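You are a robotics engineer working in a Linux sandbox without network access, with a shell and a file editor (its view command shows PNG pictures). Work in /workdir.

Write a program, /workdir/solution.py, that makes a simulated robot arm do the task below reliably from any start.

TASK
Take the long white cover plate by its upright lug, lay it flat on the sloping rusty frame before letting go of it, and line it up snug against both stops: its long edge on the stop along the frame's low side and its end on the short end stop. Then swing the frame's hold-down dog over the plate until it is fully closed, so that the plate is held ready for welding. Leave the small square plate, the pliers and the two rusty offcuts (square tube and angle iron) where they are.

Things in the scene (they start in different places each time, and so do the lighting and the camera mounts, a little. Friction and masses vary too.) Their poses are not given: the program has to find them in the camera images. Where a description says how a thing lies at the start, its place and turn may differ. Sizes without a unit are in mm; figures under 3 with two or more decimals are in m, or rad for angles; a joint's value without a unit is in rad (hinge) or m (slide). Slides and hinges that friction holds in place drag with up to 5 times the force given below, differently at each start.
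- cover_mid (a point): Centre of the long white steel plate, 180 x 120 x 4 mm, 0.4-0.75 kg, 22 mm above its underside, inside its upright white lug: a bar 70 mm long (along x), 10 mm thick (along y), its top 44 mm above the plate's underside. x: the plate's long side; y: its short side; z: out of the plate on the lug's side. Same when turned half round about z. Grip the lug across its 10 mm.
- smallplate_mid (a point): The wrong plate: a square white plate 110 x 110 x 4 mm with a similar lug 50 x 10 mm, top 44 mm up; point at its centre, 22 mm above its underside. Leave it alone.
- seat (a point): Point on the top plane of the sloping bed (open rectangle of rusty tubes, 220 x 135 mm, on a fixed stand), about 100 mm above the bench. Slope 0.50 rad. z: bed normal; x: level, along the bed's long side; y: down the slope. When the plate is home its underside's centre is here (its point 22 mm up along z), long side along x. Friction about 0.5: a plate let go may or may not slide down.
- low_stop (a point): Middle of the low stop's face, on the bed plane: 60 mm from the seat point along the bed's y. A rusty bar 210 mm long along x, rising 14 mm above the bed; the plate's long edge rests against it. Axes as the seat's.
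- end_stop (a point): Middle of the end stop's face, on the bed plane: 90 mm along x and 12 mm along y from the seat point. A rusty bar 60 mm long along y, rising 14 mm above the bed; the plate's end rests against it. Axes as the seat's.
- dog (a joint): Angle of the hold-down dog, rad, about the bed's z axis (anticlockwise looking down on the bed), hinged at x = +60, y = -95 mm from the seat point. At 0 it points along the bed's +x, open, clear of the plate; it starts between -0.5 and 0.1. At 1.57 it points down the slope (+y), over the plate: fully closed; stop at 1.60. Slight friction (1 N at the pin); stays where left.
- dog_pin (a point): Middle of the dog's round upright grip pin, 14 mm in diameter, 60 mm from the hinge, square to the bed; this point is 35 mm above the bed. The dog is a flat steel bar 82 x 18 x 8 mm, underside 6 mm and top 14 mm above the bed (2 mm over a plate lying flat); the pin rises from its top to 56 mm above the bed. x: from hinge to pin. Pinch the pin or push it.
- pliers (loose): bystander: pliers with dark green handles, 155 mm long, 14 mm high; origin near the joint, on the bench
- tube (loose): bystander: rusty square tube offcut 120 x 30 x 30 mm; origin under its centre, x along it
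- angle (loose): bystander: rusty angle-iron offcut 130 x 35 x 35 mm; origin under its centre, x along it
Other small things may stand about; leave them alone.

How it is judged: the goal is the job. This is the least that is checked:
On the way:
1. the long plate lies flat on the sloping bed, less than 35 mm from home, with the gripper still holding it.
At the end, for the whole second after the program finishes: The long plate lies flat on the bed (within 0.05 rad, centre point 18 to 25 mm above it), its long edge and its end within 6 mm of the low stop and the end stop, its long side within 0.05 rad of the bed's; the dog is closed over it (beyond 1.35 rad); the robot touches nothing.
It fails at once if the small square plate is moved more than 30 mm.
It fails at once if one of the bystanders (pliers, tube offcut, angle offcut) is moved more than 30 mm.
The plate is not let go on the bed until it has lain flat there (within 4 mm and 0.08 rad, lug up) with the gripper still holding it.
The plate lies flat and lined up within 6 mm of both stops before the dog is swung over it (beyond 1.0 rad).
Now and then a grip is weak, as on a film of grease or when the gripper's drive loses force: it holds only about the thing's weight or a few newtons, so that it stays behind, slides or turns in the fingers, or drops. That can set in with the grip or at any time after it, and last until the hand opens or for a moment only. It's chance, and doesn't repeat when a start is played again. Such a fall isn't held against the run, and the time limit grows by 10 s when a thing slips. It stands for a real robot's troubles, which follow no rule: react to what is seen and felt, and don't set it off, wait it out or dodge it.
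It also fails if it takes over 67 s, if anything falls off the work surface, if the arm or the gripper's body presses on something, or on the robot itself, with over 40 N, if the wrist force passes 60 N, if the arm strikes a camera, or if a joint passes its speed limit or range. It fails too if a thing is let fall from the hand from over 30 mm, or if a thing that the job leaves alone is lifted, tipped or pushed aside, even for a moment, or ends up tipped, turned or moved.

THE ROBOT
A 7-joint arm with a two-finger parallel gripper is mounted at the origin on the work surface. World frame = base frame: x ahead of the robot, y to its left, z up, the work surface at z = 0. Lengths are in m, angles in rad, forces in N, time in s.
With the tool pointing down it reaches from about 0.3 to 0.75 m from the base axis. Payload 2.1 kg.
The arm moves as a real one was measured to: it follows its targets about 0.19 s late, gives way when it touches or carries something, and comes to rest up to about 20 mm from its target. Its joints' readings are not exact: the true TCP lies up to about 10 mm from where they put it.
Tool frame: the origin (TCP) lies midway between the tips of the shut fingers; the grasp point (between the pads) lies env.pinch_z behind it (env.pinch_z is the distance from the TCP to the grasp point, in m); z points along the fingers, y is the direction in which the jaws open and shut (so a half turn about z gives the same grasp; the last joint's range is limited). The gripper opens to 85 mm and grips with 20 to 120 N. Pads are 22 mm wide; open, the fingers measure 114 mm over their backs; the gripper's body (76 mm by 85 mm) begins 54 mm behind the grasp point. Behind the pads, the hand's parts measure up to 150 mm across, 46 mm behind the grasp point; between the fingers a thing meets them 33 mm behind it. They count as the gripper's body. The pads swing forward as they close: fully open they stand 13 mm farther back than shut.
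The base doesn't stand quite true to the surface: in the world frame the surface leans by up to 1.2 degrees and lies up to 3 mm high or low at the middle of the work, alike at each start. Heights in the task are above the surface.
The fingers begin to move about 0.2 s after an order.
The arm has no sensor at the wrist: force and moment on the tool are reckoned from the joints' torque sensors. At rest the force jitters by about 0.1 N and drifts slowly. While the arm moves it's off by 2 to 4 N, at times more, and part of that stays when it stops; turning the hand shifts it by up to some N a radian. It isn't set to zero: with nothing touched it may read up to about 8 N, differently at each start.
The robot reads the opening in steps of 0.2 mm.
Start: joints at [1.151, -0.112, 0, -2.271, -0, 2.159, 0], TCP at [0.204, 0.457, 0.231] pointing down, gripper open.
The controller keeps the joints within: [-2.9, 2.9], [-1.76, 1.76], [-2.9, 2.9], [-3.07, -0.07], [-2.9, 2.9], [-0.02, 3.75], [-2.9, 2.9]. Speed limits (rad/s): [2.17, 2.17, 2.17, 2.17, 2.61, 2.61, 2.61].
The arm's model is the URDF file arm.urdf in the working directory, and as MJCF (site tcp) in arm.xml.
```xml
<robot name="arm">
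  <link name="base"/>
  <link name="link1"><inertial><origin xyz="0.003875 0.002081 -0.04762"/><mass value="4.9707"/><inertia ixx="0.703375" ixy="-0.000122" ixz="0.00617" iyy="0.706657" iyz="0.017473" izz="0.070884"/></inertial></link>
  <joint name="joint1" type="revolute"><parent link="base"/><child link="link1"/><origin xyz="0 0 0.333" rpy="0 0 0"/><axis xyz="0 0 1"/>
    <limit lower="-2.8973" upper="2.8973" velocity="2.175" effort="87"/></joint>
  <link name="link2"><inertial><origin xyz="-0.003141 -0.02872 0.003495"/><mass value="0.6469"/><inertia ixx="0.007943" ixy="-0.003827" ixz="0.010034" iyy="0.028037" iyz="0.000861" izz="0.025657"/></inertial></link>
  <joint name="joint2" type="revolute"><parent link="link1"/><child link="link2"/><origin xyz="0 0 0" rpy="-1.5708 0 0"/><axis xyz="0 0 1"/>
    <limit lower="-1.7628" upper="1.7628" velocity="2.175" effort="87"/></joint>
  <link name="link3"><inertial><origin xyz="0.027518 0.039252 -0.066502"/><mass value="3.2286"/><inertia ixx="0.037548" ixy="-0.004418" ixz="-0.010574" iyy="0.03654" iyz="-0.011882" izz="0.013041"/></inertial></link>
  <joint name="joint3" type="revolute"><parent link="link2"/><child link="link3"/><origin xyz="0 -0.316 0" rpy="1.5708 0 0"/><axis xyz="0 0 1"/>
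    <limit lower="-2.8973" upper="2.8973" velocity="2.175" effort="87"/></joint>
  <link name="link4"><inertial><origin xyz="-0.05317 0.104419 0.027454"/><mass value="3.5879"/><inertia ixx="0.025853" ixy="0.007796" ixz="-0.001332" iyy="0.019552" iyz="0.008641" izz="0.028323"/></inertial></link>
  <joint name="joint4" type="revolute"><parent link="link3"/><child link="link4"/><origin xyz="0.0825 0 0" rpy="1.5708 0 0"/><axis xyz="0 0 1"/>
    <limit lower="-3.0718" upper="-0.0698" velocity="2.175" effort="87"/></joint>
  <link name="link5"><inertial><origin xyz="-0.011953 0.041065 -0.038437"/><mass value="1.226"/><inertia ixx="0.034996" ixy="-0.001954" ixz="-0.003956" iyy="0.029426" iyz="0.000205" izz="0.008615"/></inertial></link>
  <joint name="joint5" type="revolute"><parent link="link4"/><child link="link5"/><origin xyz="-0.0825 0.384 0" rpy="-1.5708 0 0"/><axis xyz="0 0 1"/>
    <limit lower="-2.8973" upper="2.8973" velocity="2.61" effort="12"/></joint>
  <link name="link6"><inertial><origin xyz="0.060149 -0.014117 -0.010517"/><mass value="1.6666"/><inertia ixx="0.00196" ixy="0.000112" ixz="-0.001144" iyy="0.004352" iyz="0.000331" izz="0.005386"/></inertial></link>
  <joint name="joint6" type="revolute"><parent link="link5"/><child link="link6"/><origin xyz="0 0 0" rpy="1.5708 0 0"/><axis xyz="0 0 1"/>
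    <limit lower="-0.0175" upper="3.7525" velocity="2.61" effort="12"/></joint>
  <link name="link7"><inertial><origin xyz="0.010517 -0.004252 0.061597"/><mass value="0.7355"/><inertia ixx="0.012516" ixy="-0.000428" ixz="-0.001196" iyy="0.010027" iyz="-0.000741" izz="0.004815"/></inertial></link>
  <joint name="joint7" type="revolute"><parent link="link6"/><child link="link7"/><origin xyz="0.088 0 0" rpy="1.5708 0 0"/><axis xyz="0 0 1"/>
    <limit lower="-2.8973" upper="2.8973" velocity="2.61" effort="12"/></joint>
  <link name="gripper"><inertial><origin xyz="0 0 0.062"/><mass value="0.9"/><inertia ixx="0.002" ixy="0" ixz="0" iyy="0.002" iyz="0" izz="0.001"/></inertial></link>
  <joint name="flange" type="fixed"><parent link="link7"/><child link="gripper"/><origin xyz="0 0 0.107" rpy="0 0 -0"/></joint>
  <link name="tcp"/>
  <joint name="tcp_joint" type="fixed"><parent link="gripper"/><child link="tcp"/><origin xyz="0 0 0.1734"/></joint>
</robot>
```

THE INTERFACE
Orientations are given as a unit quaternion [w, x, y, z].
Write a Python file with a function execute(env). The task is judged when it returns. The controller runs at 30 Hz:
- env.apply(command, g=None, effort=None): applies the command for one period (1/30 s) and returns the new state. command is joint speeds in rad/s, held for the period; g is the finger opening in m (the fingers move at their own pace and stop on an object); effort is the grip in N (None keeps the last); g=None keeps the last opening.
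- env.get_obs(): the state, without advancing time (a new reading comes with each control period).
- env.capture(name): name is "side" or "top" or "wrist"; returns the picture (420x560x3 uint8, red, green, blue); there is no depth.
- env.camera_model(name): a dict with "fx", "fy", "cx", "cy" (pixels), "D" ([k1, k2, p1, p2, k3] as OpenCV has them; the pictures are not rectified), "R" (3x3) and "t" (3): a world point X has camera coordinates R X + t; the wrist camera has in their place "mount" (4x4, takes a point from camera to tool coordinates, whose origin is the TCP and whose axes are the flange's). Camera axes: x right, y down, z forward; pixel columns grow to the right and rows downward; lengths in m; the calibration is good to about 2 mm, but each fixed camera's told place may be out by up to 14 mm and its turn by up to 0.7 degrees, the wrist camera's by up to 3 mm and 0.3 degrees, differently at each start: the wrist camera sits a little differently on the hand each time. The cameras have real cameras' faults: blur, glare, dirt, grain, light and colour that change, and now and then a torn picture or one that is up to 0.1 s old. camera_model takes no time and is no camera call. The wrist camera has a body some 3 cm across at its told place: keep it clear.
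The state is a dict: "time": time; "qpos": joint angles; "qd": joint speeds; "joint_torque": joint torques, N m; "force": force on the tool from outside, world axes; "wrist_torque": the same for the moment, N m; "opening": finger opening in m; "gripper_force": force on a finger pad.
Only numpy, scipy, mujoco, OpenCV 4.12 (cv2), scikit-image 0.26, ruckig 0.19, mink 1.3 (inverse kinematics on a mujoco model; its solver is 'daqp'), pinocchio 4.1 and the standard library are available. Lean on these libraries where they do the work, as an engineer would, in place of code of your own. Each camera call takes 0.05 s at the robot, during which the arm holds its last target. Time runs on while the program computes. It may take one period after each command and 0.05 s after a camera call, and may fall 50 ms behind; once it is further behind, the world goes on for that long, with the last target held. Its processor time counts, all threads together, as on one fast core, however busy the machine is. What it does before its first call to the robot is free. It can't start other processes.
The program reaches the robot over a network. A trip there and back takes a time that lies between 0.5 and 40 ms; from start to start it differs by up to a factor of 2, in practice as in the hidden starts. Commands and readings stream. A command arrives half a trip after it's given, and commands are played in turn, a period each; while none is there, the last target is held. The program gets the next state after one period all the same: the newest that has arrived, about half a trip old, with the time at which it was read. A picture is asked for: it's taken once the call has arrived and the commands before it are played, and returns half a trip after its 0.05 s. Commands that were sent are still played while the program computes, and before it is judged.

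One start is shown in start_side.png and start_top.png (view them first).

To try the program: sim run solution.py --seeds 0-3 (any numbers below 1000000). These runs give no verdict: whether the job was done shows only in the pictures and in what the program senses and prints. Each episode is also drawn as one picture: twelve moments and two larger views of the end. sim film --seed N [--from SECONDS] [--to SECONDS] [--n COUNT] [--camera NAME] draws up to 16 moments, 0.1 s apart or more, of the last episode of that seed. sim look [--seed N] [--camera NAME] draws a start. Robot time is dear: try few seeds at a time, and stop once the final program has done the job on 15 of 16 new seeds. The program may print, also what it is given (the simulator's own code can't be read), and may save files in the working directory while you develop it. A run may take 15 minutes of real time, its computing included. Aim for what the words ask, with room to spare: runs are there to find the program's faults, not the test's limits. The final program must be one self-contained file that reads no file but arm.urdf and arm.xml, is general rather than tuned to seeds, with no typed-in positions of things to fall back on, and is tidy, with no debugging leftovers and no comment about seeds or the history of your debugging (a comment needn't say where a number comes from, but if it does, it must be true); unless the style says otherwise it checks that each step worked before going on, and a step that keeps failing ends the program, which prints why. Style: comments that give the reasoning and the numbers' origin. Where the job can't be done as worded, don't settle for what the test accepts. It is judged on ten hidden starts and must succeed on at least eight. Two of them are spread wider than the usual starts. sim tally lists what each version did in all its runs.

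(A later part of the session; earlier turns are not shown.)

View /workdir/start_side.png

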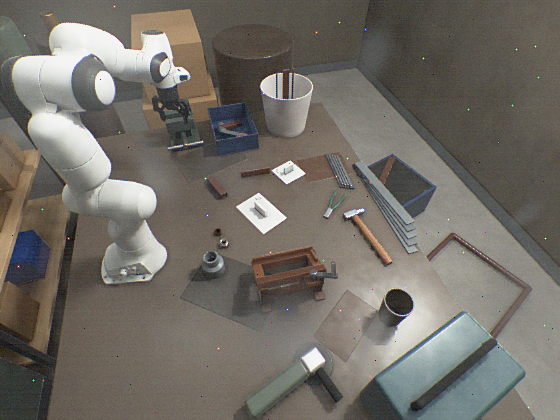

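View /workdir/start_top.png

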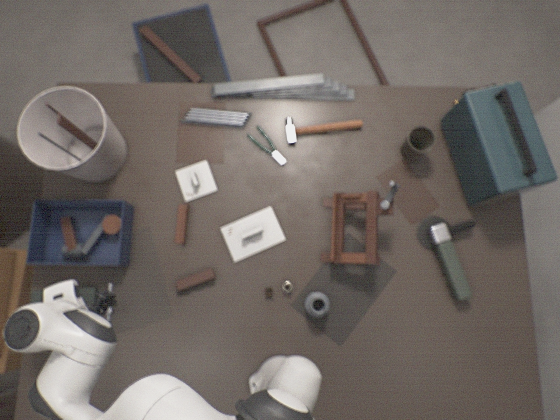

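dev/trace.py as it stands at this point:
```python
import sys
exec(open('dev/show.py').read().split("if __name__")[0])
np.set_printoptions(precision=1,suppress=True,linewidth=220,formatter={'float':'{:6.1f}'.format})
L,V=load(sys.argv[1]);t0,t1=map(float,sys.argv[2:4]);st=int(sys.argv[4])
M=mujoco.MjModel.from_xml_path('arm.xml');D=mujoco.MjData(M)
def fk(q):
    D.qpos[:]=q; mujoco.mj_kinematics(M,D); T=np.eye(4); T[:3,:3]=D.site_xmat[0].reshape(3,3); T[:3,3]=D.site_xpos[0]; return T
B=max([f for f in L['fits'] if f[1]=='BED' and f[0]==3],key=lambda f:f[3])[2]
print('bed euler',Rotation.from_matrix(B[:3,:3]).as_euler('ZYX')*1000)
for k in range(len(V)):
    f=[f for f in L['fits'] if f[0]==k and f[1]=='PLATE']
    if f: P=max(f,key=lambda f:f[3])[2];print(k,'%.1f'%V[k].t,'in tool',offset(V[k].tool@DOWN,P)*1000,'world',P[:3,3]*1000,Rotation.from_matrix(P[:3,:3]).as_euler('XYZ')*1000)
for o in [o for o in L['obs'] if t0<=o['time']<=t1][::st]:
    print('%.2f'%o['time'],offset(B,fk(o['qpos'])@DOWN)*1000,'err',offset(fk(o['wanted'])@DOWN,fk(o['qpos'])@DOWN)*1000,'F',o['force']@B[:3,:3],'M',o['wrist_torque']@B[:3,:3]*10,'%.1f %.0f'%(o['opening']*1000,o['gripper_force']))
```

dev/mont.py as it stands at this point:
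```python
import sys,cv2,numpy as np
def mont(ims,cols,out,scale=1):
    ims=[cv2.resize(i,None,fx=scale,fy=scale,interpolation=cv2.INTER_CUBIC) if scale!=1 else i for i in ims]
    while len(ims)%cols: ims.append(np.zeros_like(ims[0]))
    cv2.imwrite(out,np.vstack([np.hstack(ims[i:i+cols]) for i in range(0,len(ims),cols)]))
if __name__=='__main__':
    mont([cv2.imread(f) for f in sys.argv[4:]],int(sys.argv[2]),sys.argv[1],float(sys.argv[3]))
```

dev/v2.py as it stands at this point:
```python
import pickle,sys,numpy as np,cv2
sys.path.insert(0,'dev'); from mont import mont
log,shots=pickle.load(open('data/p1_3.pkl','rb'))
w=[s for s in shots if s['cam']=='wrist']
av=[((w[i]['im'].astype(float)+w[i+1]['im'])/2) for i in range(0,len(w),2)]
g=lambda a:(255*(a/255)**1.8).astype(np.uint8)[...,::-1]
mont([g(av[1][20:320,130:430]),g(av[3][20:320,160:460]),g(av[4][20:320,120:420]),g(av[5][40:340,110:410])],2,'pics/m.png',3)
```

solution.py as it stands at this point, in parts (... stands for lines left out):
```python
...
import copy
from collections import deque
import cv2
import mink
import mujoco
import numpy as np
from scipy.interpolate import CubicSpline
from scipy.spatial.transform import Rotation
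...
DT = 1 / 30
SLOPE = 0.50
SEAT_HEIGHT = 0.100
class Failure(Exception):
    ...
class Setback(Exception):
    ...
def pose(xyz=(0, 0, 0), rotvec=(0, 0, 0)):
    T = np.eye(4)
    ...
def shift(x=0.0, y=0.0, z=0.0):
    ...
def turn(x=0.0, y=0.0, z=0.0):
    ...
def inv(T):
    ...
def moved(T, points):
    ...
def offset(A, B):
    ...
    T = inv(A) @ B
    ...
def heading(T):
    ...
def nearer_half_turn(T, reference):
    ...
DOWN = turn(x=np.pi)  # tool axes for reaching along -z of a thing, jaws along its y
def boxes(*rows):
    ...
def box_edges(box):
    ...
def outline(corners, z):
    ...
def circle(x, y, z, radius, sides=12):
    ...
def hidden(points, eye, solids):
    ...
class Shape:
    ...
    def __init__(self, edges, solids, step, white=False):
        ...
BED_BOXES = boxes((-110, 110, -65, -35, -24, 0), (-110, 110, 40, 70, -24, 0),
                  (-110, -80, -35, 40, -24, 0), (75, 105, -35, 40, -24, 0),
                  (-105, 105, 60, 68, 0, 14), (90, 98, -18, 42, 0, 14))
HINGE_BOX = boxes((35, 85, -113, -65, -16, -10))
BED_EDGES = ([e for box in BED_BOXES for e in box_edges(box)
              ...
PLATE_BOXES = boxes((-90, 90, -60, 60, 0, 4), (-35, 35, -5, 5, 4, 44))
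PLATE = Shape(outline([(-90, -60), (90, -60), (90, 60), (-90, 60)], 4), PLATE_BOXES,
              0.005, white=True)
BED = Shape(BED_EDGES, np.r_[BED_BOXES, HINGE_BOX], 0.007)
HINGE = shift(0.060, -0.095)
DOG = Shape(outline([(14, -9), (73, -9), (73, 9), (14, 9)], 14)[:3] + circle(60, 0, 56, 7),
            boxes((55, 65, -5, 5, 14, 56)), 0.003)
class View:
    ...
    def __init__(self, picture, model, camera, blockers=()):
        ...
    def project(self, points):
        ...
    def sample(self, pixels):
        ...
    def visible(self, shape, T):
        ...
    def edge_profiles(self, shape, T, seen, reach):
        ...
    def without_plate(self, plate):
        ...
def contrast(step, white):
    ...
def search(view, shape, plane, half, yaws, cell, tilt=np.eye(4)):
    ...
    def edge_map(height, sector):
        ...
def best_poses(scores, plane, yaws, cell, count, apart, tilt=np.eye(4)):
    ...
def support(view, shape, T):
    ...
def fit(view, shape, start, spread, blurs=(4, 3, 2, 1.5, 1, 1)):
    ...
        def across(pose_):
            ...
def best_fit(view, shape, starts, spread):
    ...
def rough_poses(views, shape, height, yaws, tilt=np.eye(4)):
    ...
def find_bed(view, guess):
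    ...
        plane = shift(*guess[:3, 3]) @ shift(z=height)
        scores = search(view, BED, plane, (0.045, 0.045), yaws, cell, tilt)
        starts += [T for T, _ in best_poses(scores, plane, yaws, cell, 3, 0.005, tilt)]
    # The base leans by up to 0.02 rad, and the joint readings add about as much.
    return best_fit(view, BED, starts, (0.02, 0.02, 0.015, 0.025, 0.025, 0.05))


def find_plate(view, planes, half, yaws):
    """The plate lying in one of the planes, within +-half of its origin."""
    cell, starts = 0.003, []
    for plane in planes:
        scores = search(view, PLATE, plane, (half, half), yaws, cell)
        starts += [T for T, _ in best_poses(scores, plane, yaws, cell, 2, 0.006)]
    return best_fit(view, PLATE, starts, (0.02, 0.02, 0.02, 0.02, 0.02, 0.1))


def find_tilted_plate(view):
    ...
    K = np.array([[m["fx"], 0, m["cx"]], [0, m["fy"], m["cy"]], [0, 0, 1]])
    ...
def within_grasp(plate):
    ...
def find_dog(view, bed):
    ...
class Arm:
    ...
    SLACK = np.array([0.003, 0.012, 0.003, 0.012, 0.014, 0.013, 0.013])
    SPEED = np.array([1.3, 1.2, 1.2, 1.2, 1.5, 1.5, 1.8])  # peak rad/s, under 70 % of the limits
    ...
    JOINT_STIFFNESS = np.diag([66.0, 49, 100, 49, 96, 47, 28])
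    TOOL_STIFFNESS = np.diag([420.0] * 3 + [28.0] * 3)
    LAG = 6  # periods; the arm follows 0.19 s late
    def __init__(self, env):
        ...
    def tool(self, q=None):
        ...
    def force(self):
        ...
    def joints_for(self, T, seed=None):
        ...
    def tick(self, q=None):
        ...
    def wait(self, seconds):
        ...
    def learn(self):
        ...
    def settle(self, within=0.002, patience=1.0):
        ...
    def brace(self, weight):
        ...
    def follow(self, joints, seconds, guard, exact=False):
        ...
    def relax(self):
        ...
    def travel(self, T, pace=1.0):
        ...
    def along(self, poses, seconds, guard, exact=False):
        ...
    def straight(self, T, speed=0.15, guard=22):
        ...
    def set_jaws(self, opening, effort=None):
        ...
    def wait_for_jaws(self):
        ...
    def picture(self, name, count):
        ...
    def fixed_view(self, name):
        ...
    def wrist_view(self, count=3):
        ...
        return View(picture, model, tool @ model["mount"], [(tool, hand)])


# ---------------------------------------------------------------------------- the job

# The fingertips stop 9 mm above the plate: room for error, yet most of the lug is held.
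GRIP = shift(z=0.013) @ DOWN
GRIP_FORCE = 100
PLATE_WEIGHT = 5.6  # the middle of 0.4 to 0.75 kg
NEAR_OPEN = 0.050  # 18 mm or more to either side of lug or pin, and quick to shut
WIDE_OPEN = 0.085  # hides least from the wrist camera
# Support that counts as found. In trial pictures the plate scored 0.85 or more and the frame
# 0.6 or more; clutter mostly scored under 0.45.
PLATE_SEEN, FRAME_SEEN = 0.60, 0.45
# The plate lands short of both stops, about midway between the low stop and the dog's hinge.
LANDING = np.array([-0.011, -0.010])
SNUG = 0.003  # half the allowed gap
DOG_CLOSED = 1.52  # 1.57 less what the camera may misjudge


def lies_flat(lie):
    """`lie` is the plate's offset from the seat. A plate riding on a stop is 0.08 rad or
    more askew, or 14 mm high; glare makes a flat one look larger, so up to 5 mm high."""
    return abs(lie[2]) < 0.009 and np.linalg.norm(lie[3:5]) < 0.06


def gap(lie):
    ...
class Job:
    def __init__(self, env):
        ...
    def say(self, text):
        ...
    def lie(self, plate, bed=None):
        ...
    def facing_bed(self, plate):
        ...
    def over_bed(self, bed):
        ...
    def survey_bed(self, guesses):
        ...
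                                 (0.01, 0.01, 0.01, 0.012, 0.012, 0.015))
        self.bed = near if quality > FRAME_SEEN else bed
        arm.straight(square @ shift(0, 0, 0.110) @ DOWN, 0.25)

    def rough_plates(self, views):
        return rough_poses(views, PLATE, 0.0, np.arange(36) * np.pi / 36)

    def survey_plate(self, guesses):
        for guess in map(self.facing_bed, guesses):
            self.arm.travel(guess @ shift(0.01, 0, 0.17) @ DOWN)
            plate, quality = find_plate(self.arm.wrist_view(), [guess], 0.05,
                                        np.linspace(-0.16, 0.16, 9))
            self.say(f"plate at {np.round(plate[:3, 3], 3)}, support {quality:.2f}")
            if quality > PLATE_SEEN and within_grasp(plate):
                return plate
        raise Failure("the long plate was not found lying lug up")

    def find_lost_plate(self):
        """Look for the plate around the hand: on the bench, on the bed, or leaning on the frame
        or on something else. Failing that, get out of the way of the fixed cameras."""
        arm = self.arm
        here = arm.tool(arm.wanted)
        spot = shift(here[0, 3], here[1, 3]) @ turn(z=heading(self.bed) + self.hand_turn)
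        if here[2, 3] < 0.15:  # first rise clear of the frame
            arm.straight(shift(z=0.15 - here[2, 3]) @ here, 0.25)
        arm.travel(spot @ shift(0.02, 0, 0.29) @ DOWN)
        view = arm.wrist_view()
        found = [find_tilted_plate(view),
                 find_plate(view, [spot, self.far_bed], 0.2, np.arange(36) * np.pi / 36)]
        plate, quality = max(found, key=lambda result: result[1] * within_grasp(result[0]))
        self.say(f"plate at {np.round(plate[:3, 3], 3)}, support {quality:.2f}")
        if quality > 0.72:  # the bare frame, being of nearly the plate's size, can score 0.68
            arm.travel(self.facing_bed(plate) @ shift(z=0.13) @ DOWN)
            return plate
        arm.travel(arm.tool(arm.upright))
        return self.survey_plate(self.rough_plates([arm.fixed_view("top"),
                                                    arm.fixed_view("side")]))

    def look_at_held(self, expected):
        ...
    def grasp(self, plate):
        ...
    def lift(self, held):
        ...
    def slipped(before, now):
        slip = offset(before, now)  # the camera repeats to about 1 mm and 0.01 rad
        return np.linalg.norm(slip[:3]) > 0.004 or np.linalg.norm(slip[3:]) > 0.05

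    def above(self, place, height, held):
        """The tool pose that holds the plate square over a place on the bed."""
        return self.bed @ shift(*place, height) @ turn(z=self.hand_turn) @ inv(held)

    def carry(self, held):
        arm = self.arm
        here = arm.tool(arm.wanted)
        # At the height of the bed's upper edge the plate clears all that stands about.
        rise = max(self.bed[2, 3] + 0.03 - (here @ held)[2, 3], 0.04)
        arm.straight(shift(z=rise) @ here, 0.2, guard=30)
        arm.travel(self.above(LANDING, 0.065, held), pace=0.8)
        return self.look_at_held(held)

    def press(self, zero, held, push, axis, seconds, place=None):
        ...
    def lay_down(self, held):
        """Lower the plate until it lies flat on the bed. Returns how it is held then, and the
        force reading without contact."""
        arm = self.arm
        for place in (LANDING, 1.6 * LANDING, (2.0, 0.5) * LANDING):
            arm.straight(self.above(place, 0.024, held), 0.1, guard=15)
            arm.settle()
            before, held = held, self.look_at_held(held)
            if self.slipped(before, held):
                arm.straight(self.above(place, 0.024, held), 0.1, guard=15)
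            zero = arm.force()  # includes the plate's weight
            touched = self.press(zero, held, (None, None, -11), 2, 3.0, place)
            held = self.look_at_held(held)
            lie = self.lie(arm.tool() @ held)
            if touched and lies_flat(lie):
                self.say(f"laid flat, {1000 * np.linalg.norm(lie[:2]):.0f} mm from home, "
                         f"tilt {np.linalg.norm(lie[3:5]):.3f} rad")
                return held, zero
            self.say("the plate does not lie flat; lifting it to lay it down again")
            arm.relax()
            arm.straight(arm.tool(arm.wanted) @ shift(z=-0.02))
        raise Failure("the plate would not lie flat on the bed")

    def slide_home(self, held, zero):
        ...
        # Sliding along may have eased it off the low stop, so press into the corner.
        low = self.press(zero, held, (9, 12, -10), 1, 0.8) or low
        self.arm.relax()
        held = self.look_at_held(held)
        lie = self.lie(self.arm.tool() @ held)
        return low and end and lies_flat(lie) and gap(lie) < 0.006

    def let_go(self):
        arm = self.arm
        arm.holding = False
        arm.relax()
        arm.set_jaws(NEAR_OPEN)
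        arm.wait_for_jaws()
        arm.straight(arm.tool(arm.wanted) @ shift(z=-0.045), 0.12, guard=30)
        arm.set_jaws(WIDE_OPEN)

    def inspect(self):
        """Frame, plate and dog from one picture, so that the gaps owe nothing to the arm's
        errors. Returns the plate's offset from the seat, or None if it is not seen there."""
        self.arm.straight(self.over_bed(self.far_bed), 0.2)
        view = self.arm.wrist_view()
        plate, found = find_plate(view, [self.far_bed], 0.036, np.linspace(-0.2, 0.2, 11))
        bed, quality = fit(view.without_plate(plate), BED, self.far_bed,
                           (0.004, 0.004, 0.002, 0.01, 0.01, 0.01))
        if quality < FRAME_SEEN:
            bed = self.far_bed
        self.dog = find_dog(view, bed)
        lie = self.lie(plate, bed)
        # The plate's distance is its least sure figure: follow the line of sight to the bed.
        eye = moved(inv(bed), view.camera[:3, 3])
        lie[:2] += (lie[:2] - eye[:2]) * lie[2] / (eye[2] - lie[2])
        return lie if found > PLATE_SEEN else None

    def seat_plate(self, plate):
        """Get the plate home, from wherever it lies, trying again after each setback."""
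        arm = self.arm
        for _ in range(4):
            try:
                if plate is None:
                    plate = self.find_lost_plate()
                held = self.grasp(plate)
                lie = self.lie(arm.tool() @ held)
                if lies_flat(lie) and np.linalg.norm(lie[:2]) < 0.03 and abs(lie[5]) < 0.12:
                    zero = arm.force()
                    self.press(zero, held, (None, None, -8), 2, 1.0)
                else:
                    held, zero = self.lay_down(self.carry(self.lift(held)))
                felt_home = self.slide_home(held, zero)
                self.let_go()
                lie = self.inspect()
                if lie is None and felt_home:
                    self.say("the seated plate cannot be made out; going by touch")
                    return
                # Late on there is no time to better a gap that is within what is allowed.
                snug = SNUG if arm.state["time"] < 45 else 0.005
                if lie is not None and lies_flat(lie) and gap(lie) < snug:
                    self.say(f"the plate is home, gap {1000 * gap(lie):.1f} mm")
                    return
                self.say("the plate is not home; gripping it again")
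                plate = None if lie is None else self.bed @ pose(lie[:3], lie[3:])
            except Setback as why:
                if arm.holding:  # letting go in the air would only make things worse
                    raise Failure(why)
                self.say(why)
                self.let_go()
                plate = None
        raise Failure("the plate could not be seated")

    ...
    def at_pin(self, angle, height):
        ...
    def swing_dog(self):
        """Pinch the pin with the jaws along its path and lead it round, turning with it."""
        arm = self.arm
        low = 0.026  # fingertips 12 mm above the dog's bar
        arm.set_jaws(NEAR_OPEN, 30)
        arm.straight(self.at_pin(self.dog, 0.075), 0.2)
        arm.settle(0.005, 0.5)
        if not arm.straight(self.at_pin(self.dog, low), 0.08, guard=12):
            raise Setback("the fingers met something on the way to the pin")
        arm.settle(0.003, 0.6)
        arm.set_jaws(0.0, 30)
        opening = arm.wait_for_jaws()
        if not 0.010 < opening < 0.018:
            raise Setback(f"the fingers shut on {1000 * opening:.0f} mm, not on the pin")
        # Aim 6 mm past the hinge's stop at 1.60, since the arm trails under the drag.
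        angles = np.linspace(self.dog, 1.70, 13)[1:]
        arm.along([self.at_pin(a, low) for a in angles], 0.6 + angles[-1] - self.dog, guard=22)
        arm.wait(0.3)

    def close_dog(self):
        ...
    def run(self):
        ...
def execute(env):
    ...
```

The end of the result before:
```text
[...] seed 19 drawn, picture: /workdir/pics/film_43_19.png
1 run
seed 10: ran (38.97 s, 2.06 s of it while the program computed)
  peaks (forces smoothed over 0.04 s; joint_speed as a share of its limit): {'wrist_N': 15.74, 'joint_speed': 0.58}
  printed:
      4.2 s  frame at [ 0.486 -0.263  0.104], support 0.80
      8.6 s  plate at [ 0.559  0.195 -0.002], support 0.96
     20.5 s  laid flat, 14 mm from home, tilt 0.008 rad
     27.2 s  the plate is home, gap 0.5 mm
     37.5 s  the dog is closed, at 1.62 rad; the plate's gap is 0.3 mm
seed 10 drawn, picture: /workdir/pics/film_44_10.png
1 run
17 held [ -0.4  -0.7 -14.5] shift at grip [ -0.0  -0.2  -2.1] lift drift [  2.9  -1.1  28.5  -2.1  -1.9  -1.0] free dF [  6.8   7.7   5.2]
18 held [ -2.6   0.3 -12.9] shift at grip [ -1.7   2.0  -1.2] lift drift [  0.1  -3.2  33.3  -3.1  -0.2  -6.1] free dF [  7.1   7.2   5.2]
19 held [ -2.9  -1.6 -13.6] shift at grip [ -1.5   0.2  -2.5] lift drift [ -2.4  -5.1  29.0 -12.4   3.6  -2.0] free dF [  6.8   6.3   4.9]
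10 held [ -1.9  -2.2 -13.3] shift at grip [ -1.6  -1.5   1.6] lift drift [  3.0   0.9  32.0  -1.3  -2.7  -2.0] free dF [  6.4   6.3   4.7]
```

```bash
cd /workdir; python dev/trace.py 19 11.2 13.4 5 | cut -c1-6,52-170 | tail -n 12; python - <<'E'
exec(open('dev/ed.py').read())
edit('dev/e_job.py',[
(("# Support that counts","# The plate lands"),'''# Support that counts as found. In trial pictures the plate scored about 0.9 and parts of other
# things mostly under 0.55; the frame scored 0.55 to 0.85 and the bench without it under 0.3.
PLATE_SEEN, FRAME_SEEN = 0.60, 0.38
'''),
(("    def survey_plate","    def find_lost"),'''    def survey_plate(self, guesses):
        for guess in map(self.facing_bed, guesses):
            for lean in (0.0, 0.3):  # glare that hides an edge moves off it with the viewpoint
                self.arm.travel(guess @ turn(y=-lean) @ shift(0.01, 0, 0.17) @ DOWN)
                plate, quality = find_plate(self.arm.wrist_view(), guess, 0.05,
                                            np.linspace(-0.16, 0.16, 9))
                self.say(f"plate at {np.round(plate[:3, 3], 3)}, support {quality:.2f}")
                if quality > PLATE_SEEN and within_grasp(plate):
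                    return plate
        raise Failure("the long plate was not found lying lug up")

'''),
('''        found = [find_tilted_plate(view),
                 find_plate(view, [spot, self.far_bed], 0.2, np.arange(36) * np.pi / 36)]
''','''        found = [find_tilted_plate(view)] + [find_plate(view, plane, 0.2, ANY_YAW)
                                             for plane in (spot, self.far_bed)]
'''),
("find_plate(view, [self.far_bed], 0.036","find_plate(view, self.far_bed, 0.036"),
("PLATE, 0.0, np.arange(36) * np.pi / 36)","PLATE, 0.0, ANY_YAW)"),
("SNUG = 0.003","ANY_YAW = np.arange(36) * np.pi / 36  # the plate is the same after a half turn\nSNUG = 0.003"),
("GRIP_FORCE = 100\n","GRIP_FORCE = 100  # ample against the plate's weight and the pushes on the stops\n"),
('''    """`lie` is the plate's offset from the seat. A plate riding on a stop is 0.08 rad or
    more askew, or 14 mm high; glare makes a flat one look larger, so up to 5 mm high."""''',
'''    """`lie` is the plate's offset from the seat. A plate riding on a 14 mm stop is tilted by
    some 0.08 rad or more; glare can make a flat one look larger, and so a few mm high."""'''),
('''        arm.set_jaws(NEAR_OPEN, 30)
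''','''        pinch = 30  # light, as the pin drags with 5 N at most
        arm.set_jaws(NEAR_OPEN, pinch)
'''),("arm.set_jaws(0.0, 30)","arm.set_jaws(0.0, pinch)"),
('''                    zero = arm.force()
                    self.press''','''                    zero = arm.force()  # nearly home already, so no need to lift it
                    self.press'''),
('''    def carry(self, held):
''','''    def carry(self, held):
        """Bring the plate over the bed, higher than the dog's 56 mm pin."""
'''),
('''    def let_go(self):
''','''    def let_go(self):
        """Unload the arm, open the fingers and draw them straight back off lug or pin."""
'''),
])
edit('dev/c_fit.py',[(("def find_plate(","    return best_fit(view, PLATE, starts, (0.02, 0.02, 0.02, 0.02"),'''def find_plate(view, plane, half, yaws):
    """The plate lying in the given plane, within +-half of its origin."""
    cell = 0.003
    scores = search(view, PLATE, plane, (half, half), yaws, cell)
    starts = [T for T, _ in best_poses(scores, plane, yaws, cell, 2, 0.006)]
''')])
E
cat dev/{a_head,b_vis,c_fit,d_arm,e_job}.py > solution.py; awk 'length>100' solution.py; sim run solution.py --seeds 100-105
```

```text
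11.38 rr [   1.3    1.5    0.3    1.8   -0.6   -1.0] F [   0.5   -3.8    1.2] M [   4.0    1.9    1.5] 44.1 0
11.55 rr [   1.3    1.5    0.3    1.8   -0.6   -1.0] F [   0.2   -4.0    1.4] M [   4.2    1.8    1.8] 19.2 0
11.72 rr [   1.4    1.8    0.6    2.3   -0.9   -0.8] F [   0.5   -4.8    2.4] M [   3.2    4.5    2.6] 8.4 101
12.03 rr [   1.4    1.8    0.6    2.3   -0.9   -0.7] F [   0.9   -5.3    2.2] M [   2.7    3.3    2.5] 8.4 101
12.19 rr [   1.4    1.8    0.3    2.4   -1.0   -0.8] F [   1.0   -4.4    0.8] M [   2.9    3.3    2.5] 8.4 101
12.36 rr [   1.4    1.9   -3.3    2.6   -1.0   -0.7] F [   1.5   -2.3   -2.5] M [   2.8    2.2    1.4] 8.4 100
12.53 rr [   1.0    0.6   -9.3   -2.3    0.8   -0.8] F [   1.4   -1.7   -5.7] M [   3.2    1.4    0.9] 8.4 96
12.69 rr [   1.1   -0.2  -12.7   -6.4    1.7   -1.1] F [  -0.1   -1.1   -5.5] M [   2.5    0.9    1.7] 8.1 90
12.86 rr [   1.5    0.1  -11.0   -3.7   -0.7   -1.1] F [  -0.9   -1.1   -3.5] M [   2.3    0.7    1.8] 7.0 96
13.03 rr [  -0.1    0.1    2.3    0.9   -0.2   -0.4] F [  -1.2   -3.0   -1.7] M [   1.8    0.5    2.3] 1.2 0
13.19 rr [   0.4    2.5   12.3   10.1   -4.3   -0.4] F [   2.2   -5.0    0.9] M [   3.5    1.3    0.5] 0.0 0
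13.36 rr [  -0.9    0.1    7.6    1.5   -0.3   -0.1] F [   1.4   -4.2    0.5] M [   3.3    1.8    0.9] 0.0 0
seed 100: ran (39.7 s, 2.2 s of it while the program computed)
  peaks (forces smoothed over 0.04 s; joint_speed as a share of its limit): {'wrist_N': 14.52, 'joint_speed': 0.58}
  printed:
      4.4 s  frame at [ 0.476 -0.291  0.106], support 0.79
      8.7 s  plate at [ 0.521 -0.013  0.002], support 0.96
     20.9 s  laid flat, 15 mm from home, tilt 0.002 rad
     27.8 s  the plate is home, gap 0.3 mm
     38.3 s  the dog is closed, at 1.62 rad; the plate's gap is 0.3 mm
seed 101: ran (39.63 s, 2.17 s of it while the program computed)
  peaks (forces smoothed over 0.04 s; joint_speed as a share of its limit): {'wrist_N': 15.98, 'joint_speed': 0.58}
  printed:
      4.4 s  frame at [ 0.445 -0.311  0.107], support 0.79
      9.1 s  plate at [0.642 0.143 0.   ], support 0.94
     21.1 s  laid flat, 14 mm from home, tilt 0.003 rad
     27.7 s  the plate is home, gap 0.5 mm
     38.2 s  the dog is closed, at 1.62 rad; the plate's gap is 0.5 mm
seed 102: ran (42.23 s, 3.0 s of it while the program computed)
  peaks (forces smoothed over 0.04 s; joint_speed as a share of its limit): {'wrist_N': 16.97, 'joint_speed': 0.58}
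  printed:
      4.5 s  frame at [ 0.381 -0.301  0.103], support 0.73
      9.3 s  plate at [ 0.642  0.248 -0.006], support 0.93
     22.2 s  laid flat, 13 mm from home, tilt 0.001 rad
     30.2 s  the plate is home, gap 0.5 mm
     40.8 s  the dog is closed, at 1.60 rad; the plate's gap is 0.4 mm
seed 103: ran (39.73 s, 2.2 s of it while the program computed)
  peaks (forces smoothed over 0.04 s; joint_speed as a share of its limit): {'wrist_N': 19.44, 'joint_speed': 0.58}
  printed:
      4.4 s  frame at [ 0.383 -0.305  0.104], support 0.69
      9.1 s  plate at [0.511 0.025 0.001], support 0.96
     20.5 s  laid flat, 14 mm from home, tilt 0.006 rad
     27.9 s  the plate is home, gap 0.9 mm
     38.3 s  the dog is closed, at 1.60 rad; the plate's gap is 0.9 mm
seed 104: ran (40.78 s, 2.09 s of it while the program computed)
  peaks (forces smoothed over 0.04 s; joint_speed as a share of its limit): {'wrist_N': 17.35, 'joint_speed': 0.59}
  printed:
      4.1 s  frame at [ 0.496 -0.176  0.105], support 0.78
      8.8 s  plate at [ 0.446  0.125 -0.   ], support 0.95
     21.6 s  laid flat, 13 mm from home, tilt 0.002 rad
     28.9 s  the plate is home, gap 0.7 mm
     39.4 s  the dog is closed, at 1.62 rad; the plate's gap is 0.7 mm
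seed 105: ran (38.82 s, 2.12 s of it while the program computed)
  peaks (forces smoothed over 0.04 s; joint_speed as a share of its limit): {'wrist_N': 18.83, 'joint_speed': 0.61}
  printed:
      3.9 s  frame at [ 0.435 -0.142  0.102], support 0.77
      8.6 s  plate at [ 0.511  0.276 -0.002], support 0.95
     20.4 s  laid flat, 13 mm from home, tilt 0.006 rad
     26.9 s  the plate is home, gap 0.5 mm
     37.4 s  the dog is closed, at 1.62 rad; the plate's gap is 0.4 mm
seed 100 drawn, picture: /workdir/pics/film_50_100.png
seed 101 drawn, picture: /workdir/pics/film_50_101.png
seed 102 drawn, picture: /workdir/pics/film_50_102.png
seed 103 drawn, picture: /workdir/pics/film_50_103.png
seed 104 drawn, picture: /workdir/pics/film_50_104.png
seed 105 drawn, picture: /workdir/pics/film_50_105.png
6 run
```

```bash
cd /workdir; sim run solution.py --seeds 106-115
```

View /workdir/pics/film_50_102.png

```text
seed 106: ran (51.24 s, 2.42 s of it while the program computed)
  peaks (forces smoothed over 0.04 s; joint_speed as a share of its limit): {'wrist_N': 15.52, 'joint_speed': 0.61}
  printed:
      4.2 s  frame at [ 0.556 -0.181  0.107], support 0.83
      9.0 s  plate at [ 0.581  0.178 -0.001], support 0.94
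     14.2 s  the plate has slipped out of the fingers
     18.4 s  plate at [ 0.581  0.175 -0.001], support 0.95
     32.1 s  laid flat, 15 mm from home, tilt 0.008 rad
     39.0 s  the plate is home, gap 0.9 mm
     49.8 s  the dog is closed, at 1.62 rad; the plate's gap is 0.3 mm
seed 107: ran (39.76 s, 2.2 s of it while the program computed)
  peaks (forces smoothed over 0.04 s; joint_speed as a share of its limit): {'wrist_N': 15.51, 'joint_speed': 0.58}
  printed:
      4.3 s  frame at [ 0.44  -0.212  0.103], support 0.81
      8.8 s  plate at [ 0.521  0.262 -0.003], support 0.96
     21.1 s  laid flat, 13 mm from home, tilt 0.004 rad
     27.9 s  the plate is home, gap 0.4 mm
     38.3 s  the dog is closed, at 1.62 rad; the plate's gap is 0.3 mm
seed 108: ran (38.9 s, 2.17 s of it while the program computed)
  peaks (forces smoothed over 0.04 s; joint_speed as a share of its limit): {'wrist_N': 16.06, 'joint_speed': 0.58}
  printed:
      4.3 s  frame at [ 0.413 -0.249  0.103], support 0.76
      8.8 s  plate at [ 0.525  0.172 -0.003], support 0.95
     20.5 s  laid flat, 14 mm from home, tilt 0.001 rad
     27.1 s  the plate is home, gap 0.3 mm
     37.5 s  the dog is closed, at 1.62 rad; the plate's gap is 0.4 mm
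seed 109: ran (38.88 s, 2.15 s of it while the program computed)
  peaks (forces smoothed over 0.04 s; joint_speed as a share of its limit): {'wrist_N': 17.45, 'joint_speed': 0.58}
  printed:
      4.2 s  frame at [ 0.509 -0.203  0.103], support 0.82
      8.4 s  plate at [0.576 0.043 0.001], support 0.95
     20.1 s  laid flat, 14 mm from home, tilt 0.003 rad
     26.8 s  the plate is home, gap 0.5 mm
     37.5 s  the dog is closed, at 1.62 rad; the plate's gap is 0.5 mm
seed 110: ran (37.45 s, 2.18 s of it while the program computed)
  peaks (forces smoothed over 0.04 s; joint_speed as a share of its limit): {'wrist_N': 12.87, 'joint_speed': 0.58}
  printed:
      4.0 s  frame at [ 0.473 -0.186  0.105], support 0.81
      8.2 s  plate at [0.528 0.074 0.002], support 0.94
     19.6 s  laid flat, 14 mm from home, tilt 0.005 rad
     25.8 s  the plate is home, gap 0.6 mm
     36.0 s  the dog is closed, at 1.60 rad; the plate's gap is 0.6 mm
seed 111: ran (38.33 s, 2.14 s of it while the program computed)
  peaks (forces smoothed over 0.04 s; joint_speed as a share of its limit): {'wrist_N': 19.08, 'joint_speed': 0.58}
  printed:
      4.2 s  frame at [ 0.477 -0.219  0.105], support 0.77
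      8.6 s  plate at [0.543 0.01  0.002], support 0.96
     20.1 s  laid flat, 14 mm from home, tilt 0.009 rad
     26.6 s  the plate is home, gap 0.8 mm
     36.9 s  the dog is closed, at 1.62 rad; the plate's gap is 0.7 mm
seed 112: ran (38.65 s, 2.07 s of it while the program computed)
  peaks (forces smoothed over 0.04 s; joint_speed as a share of its limit): {'wrist_N': 16.0, 'joint_speed': 0.58}
  printed:
      4.0 s  frame at [ 0.513 -0.229  0.105], support 0.79
      8.3 s  plate at [0.456 0.078 0.   ], support 0.94
     19.8 s  laid flat, 14 mm from home, tilt 0.005 rad
     26.6 s  the plate is home, gap 0.4 mm
     37.2 s  the dog is closed, at 1.60 rad; the plate's gap is 0.4 mm
seed 113: ran (39.24 s, 2.16 s of it while the program computed)
  peaks (forces smoothed over 0.04 s; joint_speed as a share of its limit): {'wrist_N': 15.54, 'joint_speed': 0.59}
  printed:
      4.2 s  frame at [ 0.393 -0.26   0.105], support 0.72
      8.9 s  plate at [ 0.595  0.339 -0.004], support 0.94
     20.8 s  laid flat, 15 mm from home, tilt 0.006 rad
     27.2 s  the plate is home, gap 0.2 mm
     37.8 s  the dog is closed, at 1.62 rad; the plate's gap is 0.3 mm
seed 114: ran (40.38 s, 2.06 s of it while the program computed)
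  peaks (forces smoothed over 0.04 s; joint_speed as a share of its limit): {'wrist_N': 17.85, 'joint_speed': 0.58}
  printed:
      4.3 s  frame at [ 0.458 -0.281  0.104], support 0.79
      8.8 s  plate at [ 0.441  0.16  -0.003], support 0.95
     20.9 s  laid flat, 14 mm from home, tilt 0.005 rad
     28.2 s  the plate is home, gap 1.7 mm
     39.0 s  the dog is closed, at 1.60 rad; the plate's gap is 1.7 mm
seed 115: ran (50.6 s, 2.38 s of it while the program computed)
  peaks (forces smoothed over 0.04 s; joint_speed as a share of its limit): {'wrist_N': 19.37, 'joint_speed': 0.58}
  printed:
      4.2 s  frame at [ 0.405 -0.212  0.102], support 0.79
      8.7 s  plate at [ 0.534  0.073 -0.003], support 0.95
     14.0 s  the plate has slipped out of the fingers
     17.8 s  plate at [ 0.534  0.065 -0.003], support 0.96
     30.4 s  laid flat, 13 mm from home, tilt 0.003 rad
     38.4 s  the plate is home, gap 0.2 mm
     49.2 s  the dog is closed, at 1.60 rad; the plate's gap is 0.2 mm
seed 106 drawn, picture: /workdir/pics/film_60_106.png
seed 107 drawn, picture: /workdir/pics/film_60_107.png
seed 108 drawn, picture: /workdir/pics/film_60_108.png
seed 109 drawn, picture: /workdir/pics/film_60_109.png
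seed 110 drawn, picture: /workdir/pics/film_60_110.png
seed 111 drawn, picture: /workdir/pics/film_60_111.png
seed 112 drawn, picture: /workdir/pics/film_60_112.png
seed 113 drawn, picture: /workdir/pics/film_60_113.png
seed 114 drawn, picture: /workdir/pics/film_60_114.png
seed 115 drawn, picture: /workdir/pics/film_60_115.png
10 run
```

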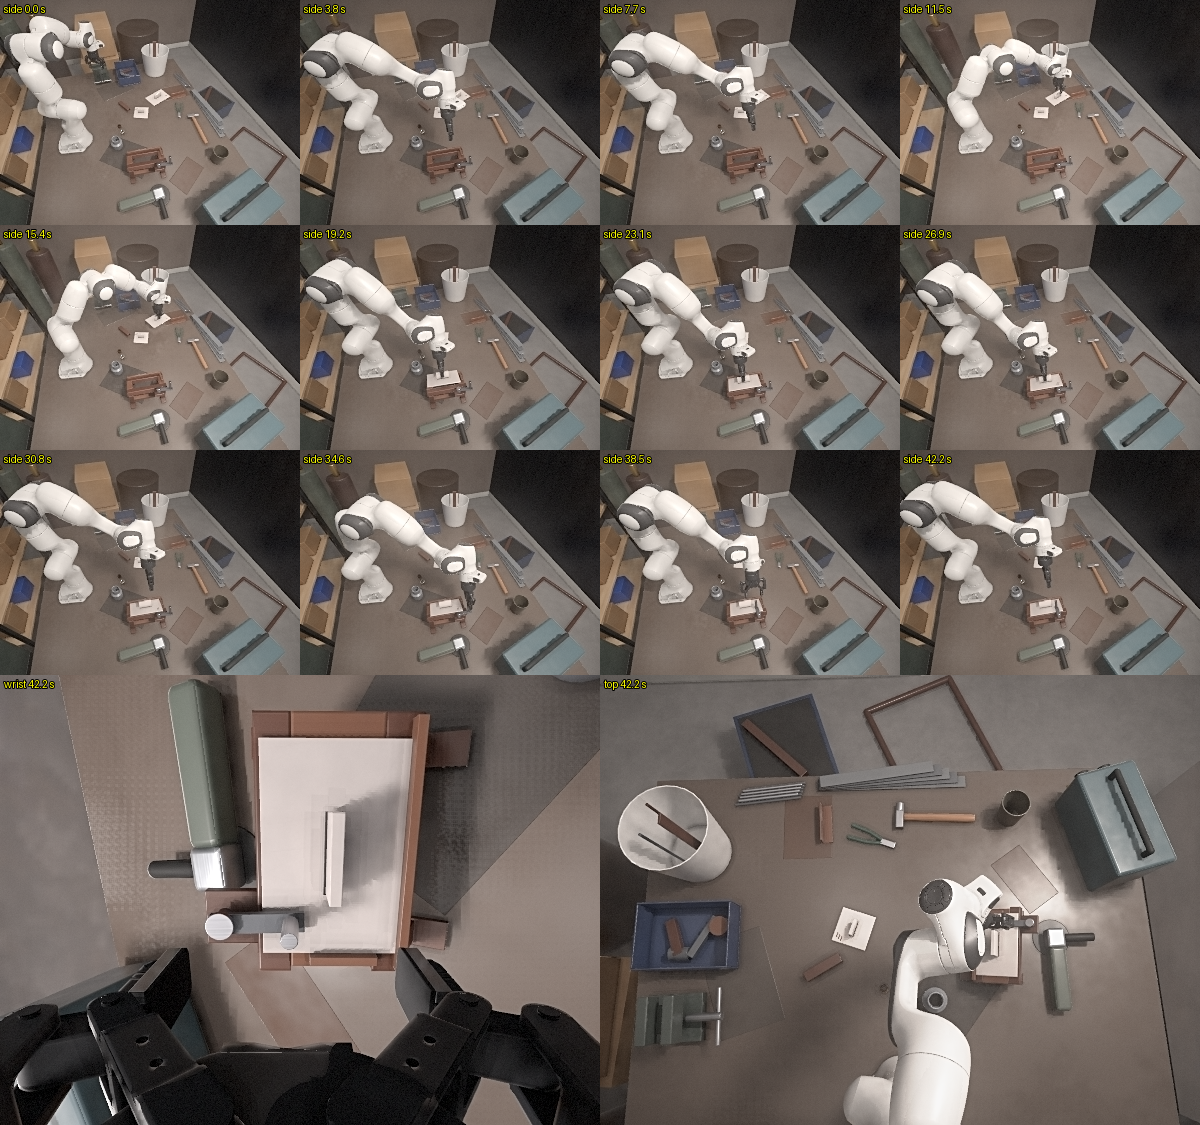

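```bash
cd /workdir; python - <<'E'
import sys,glob,cv2,numpy as np
sys.path.insert(0,'dev'); from mont import mont
F=[cv2.imread(glob.glob(f'pics/film_*_{s}.png')[0]) for s in range(100,116)]
mont([f[690:1010,170:470] for f in F],6,'pics/m.png')
out=[]
for f in F:
    a=f[0:225,0:300][70:170,90:230];b=f[450:675,900:1200][70:170,90:230]
    out.append(np.hstack([a,np.clip(cv2.absdiff(a,b).astype(int)*4,0,255).astype(np.uint8)]))
mont(out,3,'pics/m1.png',2.3)
E
sim tally | tail -8; sed -n '1,/the job$/p' solution.py | grep -n -i -E "seed|debug|TODO"; python -m pyflakes solution.py 2>&1 | head -3
```

View /workdir/pics/m.png

View /workdir/pics/m1.png

```text
version 8, dev/recorded.py: 1 runs, on seeds 6; peak wrist force 6 N, highest fall 29 mm, largest shift of a thing to be left alone 0 mm
version 9, dev/recorded.py: 1 runs, on seeds 8; peak wrist force 16 N, highest fall 29 mm, largest shift of a thing to be left alone 0 mm
version 10, dev/recorded.py: 1 runs, on seeds 12; peak wrist force 20 N, highest fall 0 mm, largest shift of a thing to be left alone 0 mm
version 11, dev/recorded.py: 1 runs, on seeds 13; peak wrist force 16 N, highest fall 16 mm, largest shift of a thing to be left alone 0 mm
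version 12, dev/recorded.py: 1 runs, on seeds 14; peak wrist force 16 N, highest fall 0 mm, largest shift of a thing to be left alone 0 mm
version 13, dev/recorded.py: 3 runs, on seeds 15-17; peak wrist force 16 N, highest fall 0 mm, largest shift of a thing to be left alone 0 mm
version 14, dev/recorded.py: 4 runs, on seeds 10,17-19; peak wrist force 17 N, highest fall 0 mm, largest shift of a thing to be left alone 0 mm
version 15, solution.py as it stands: 16 runs, on seeds 100-115; peak wrist force 19 N, highest fall 0 mm, largest shift of a thing to be left alone 0 mm
469:    def joints_for(self, T, seed=None):
470:        """Joints for a tool pose. Without a seed, start from the elbow-up posture turned
472:        if seed is None:
473:            seed = self.upright.copy()
474:            seed[0] = np.arctan2(T[1, 3], T[0, 3])
475:            seed[6] = np.clip((seed[0] - heading(T) + np.pi) % (2 * np.pi) - np.pi, -2.7, 2.7)
476:        self.solver.update(seed)
```

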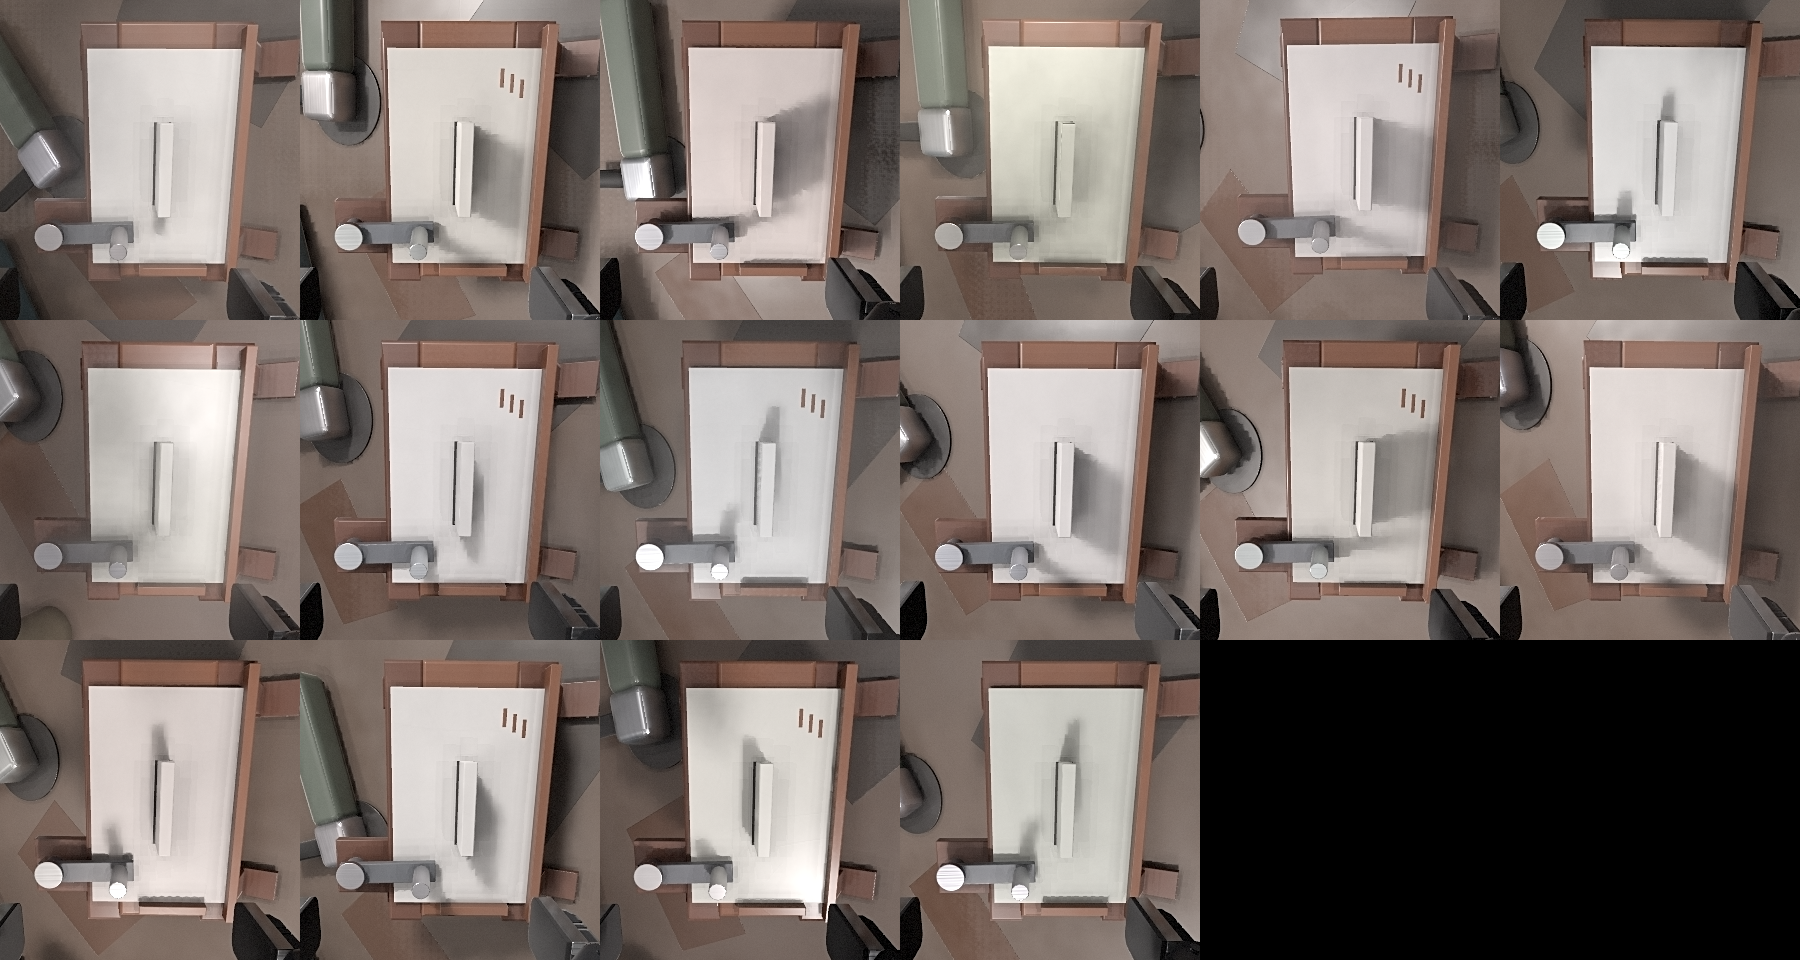

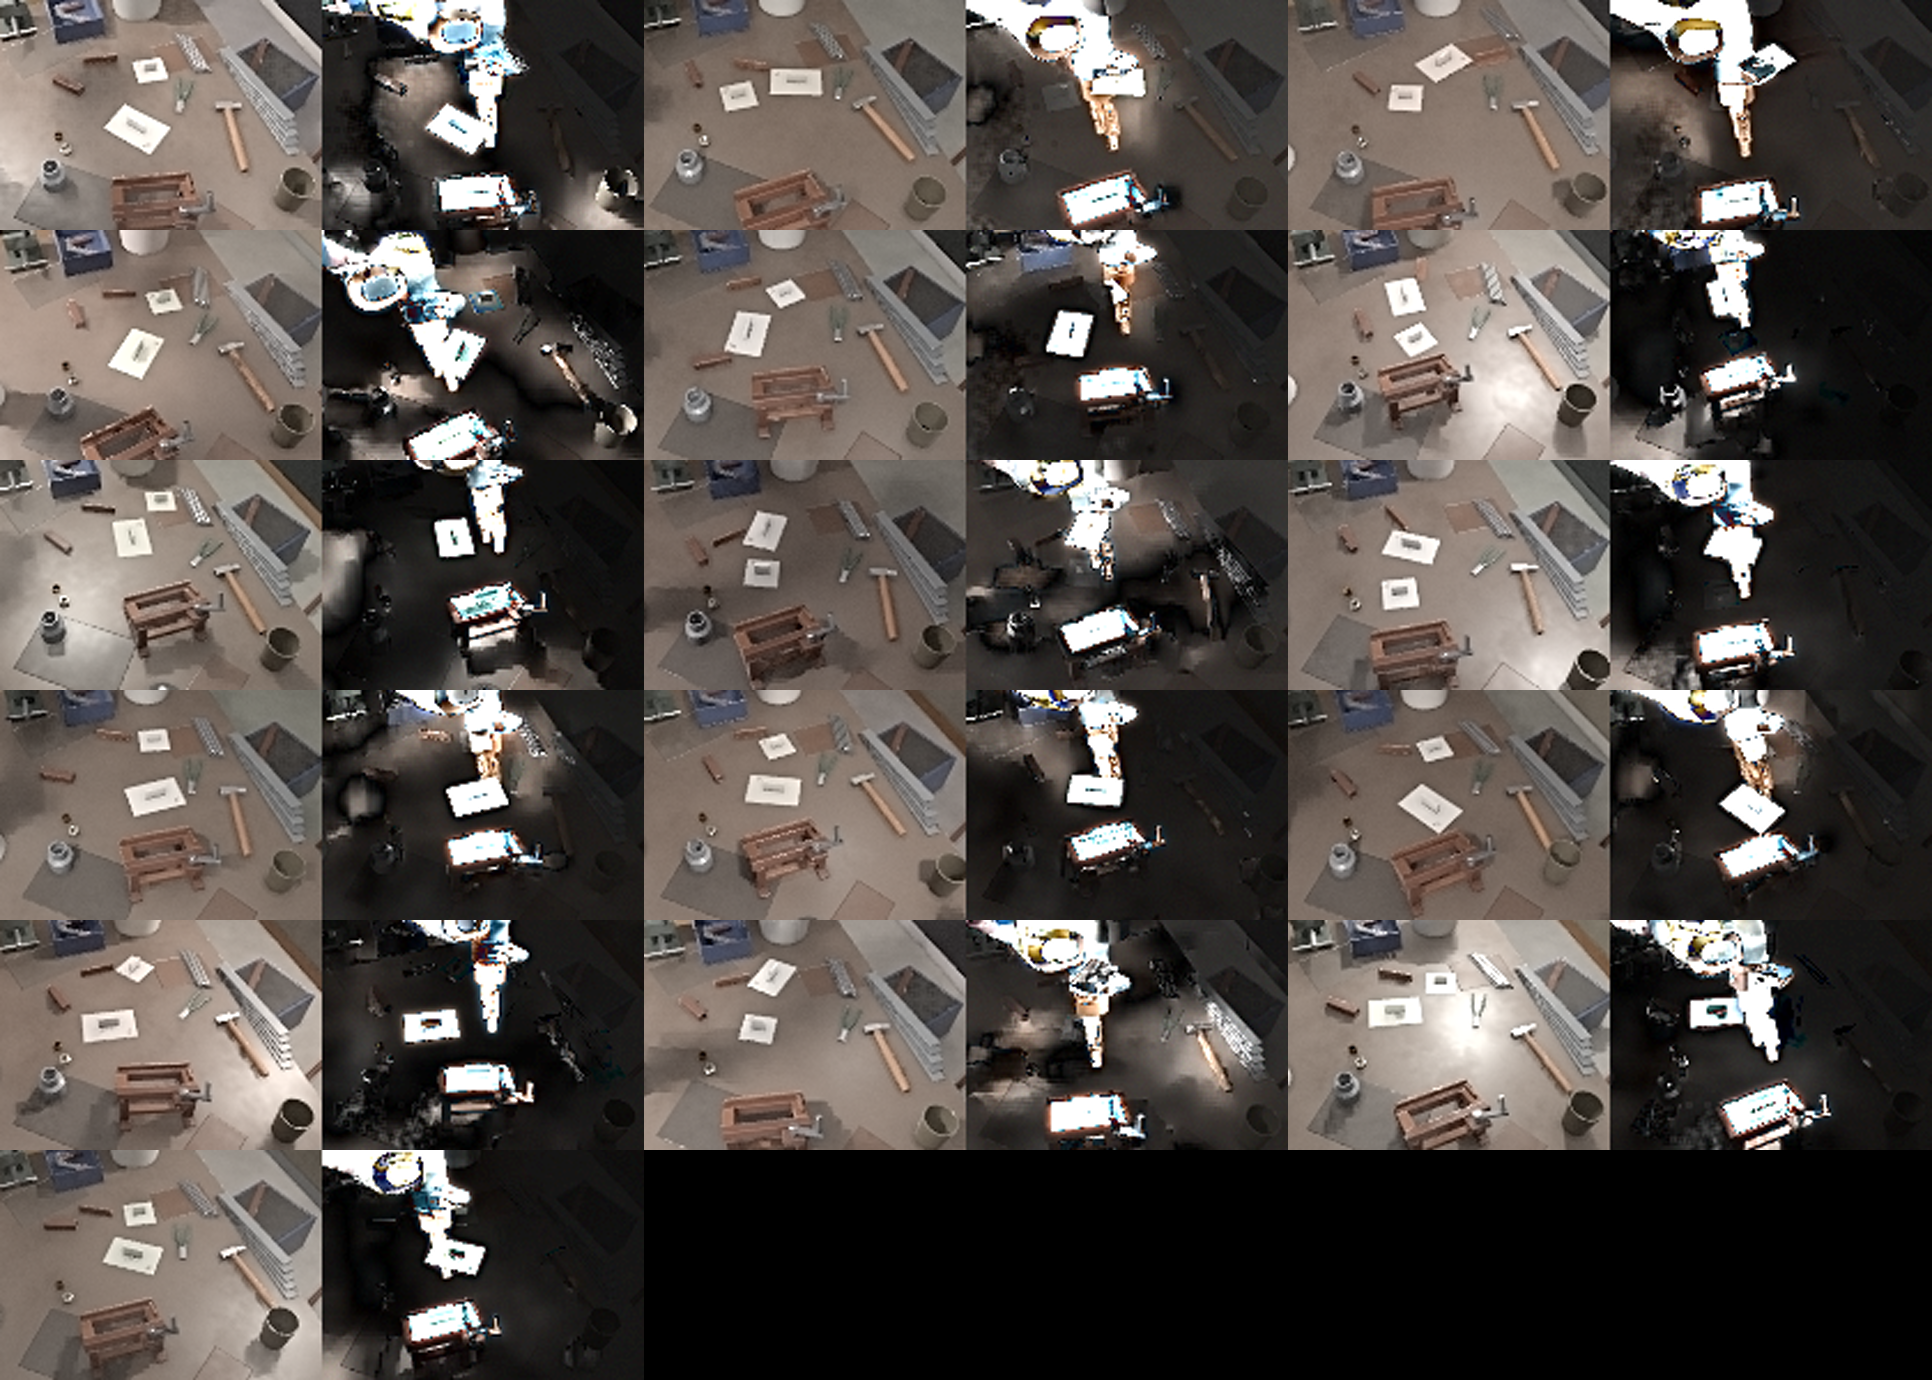

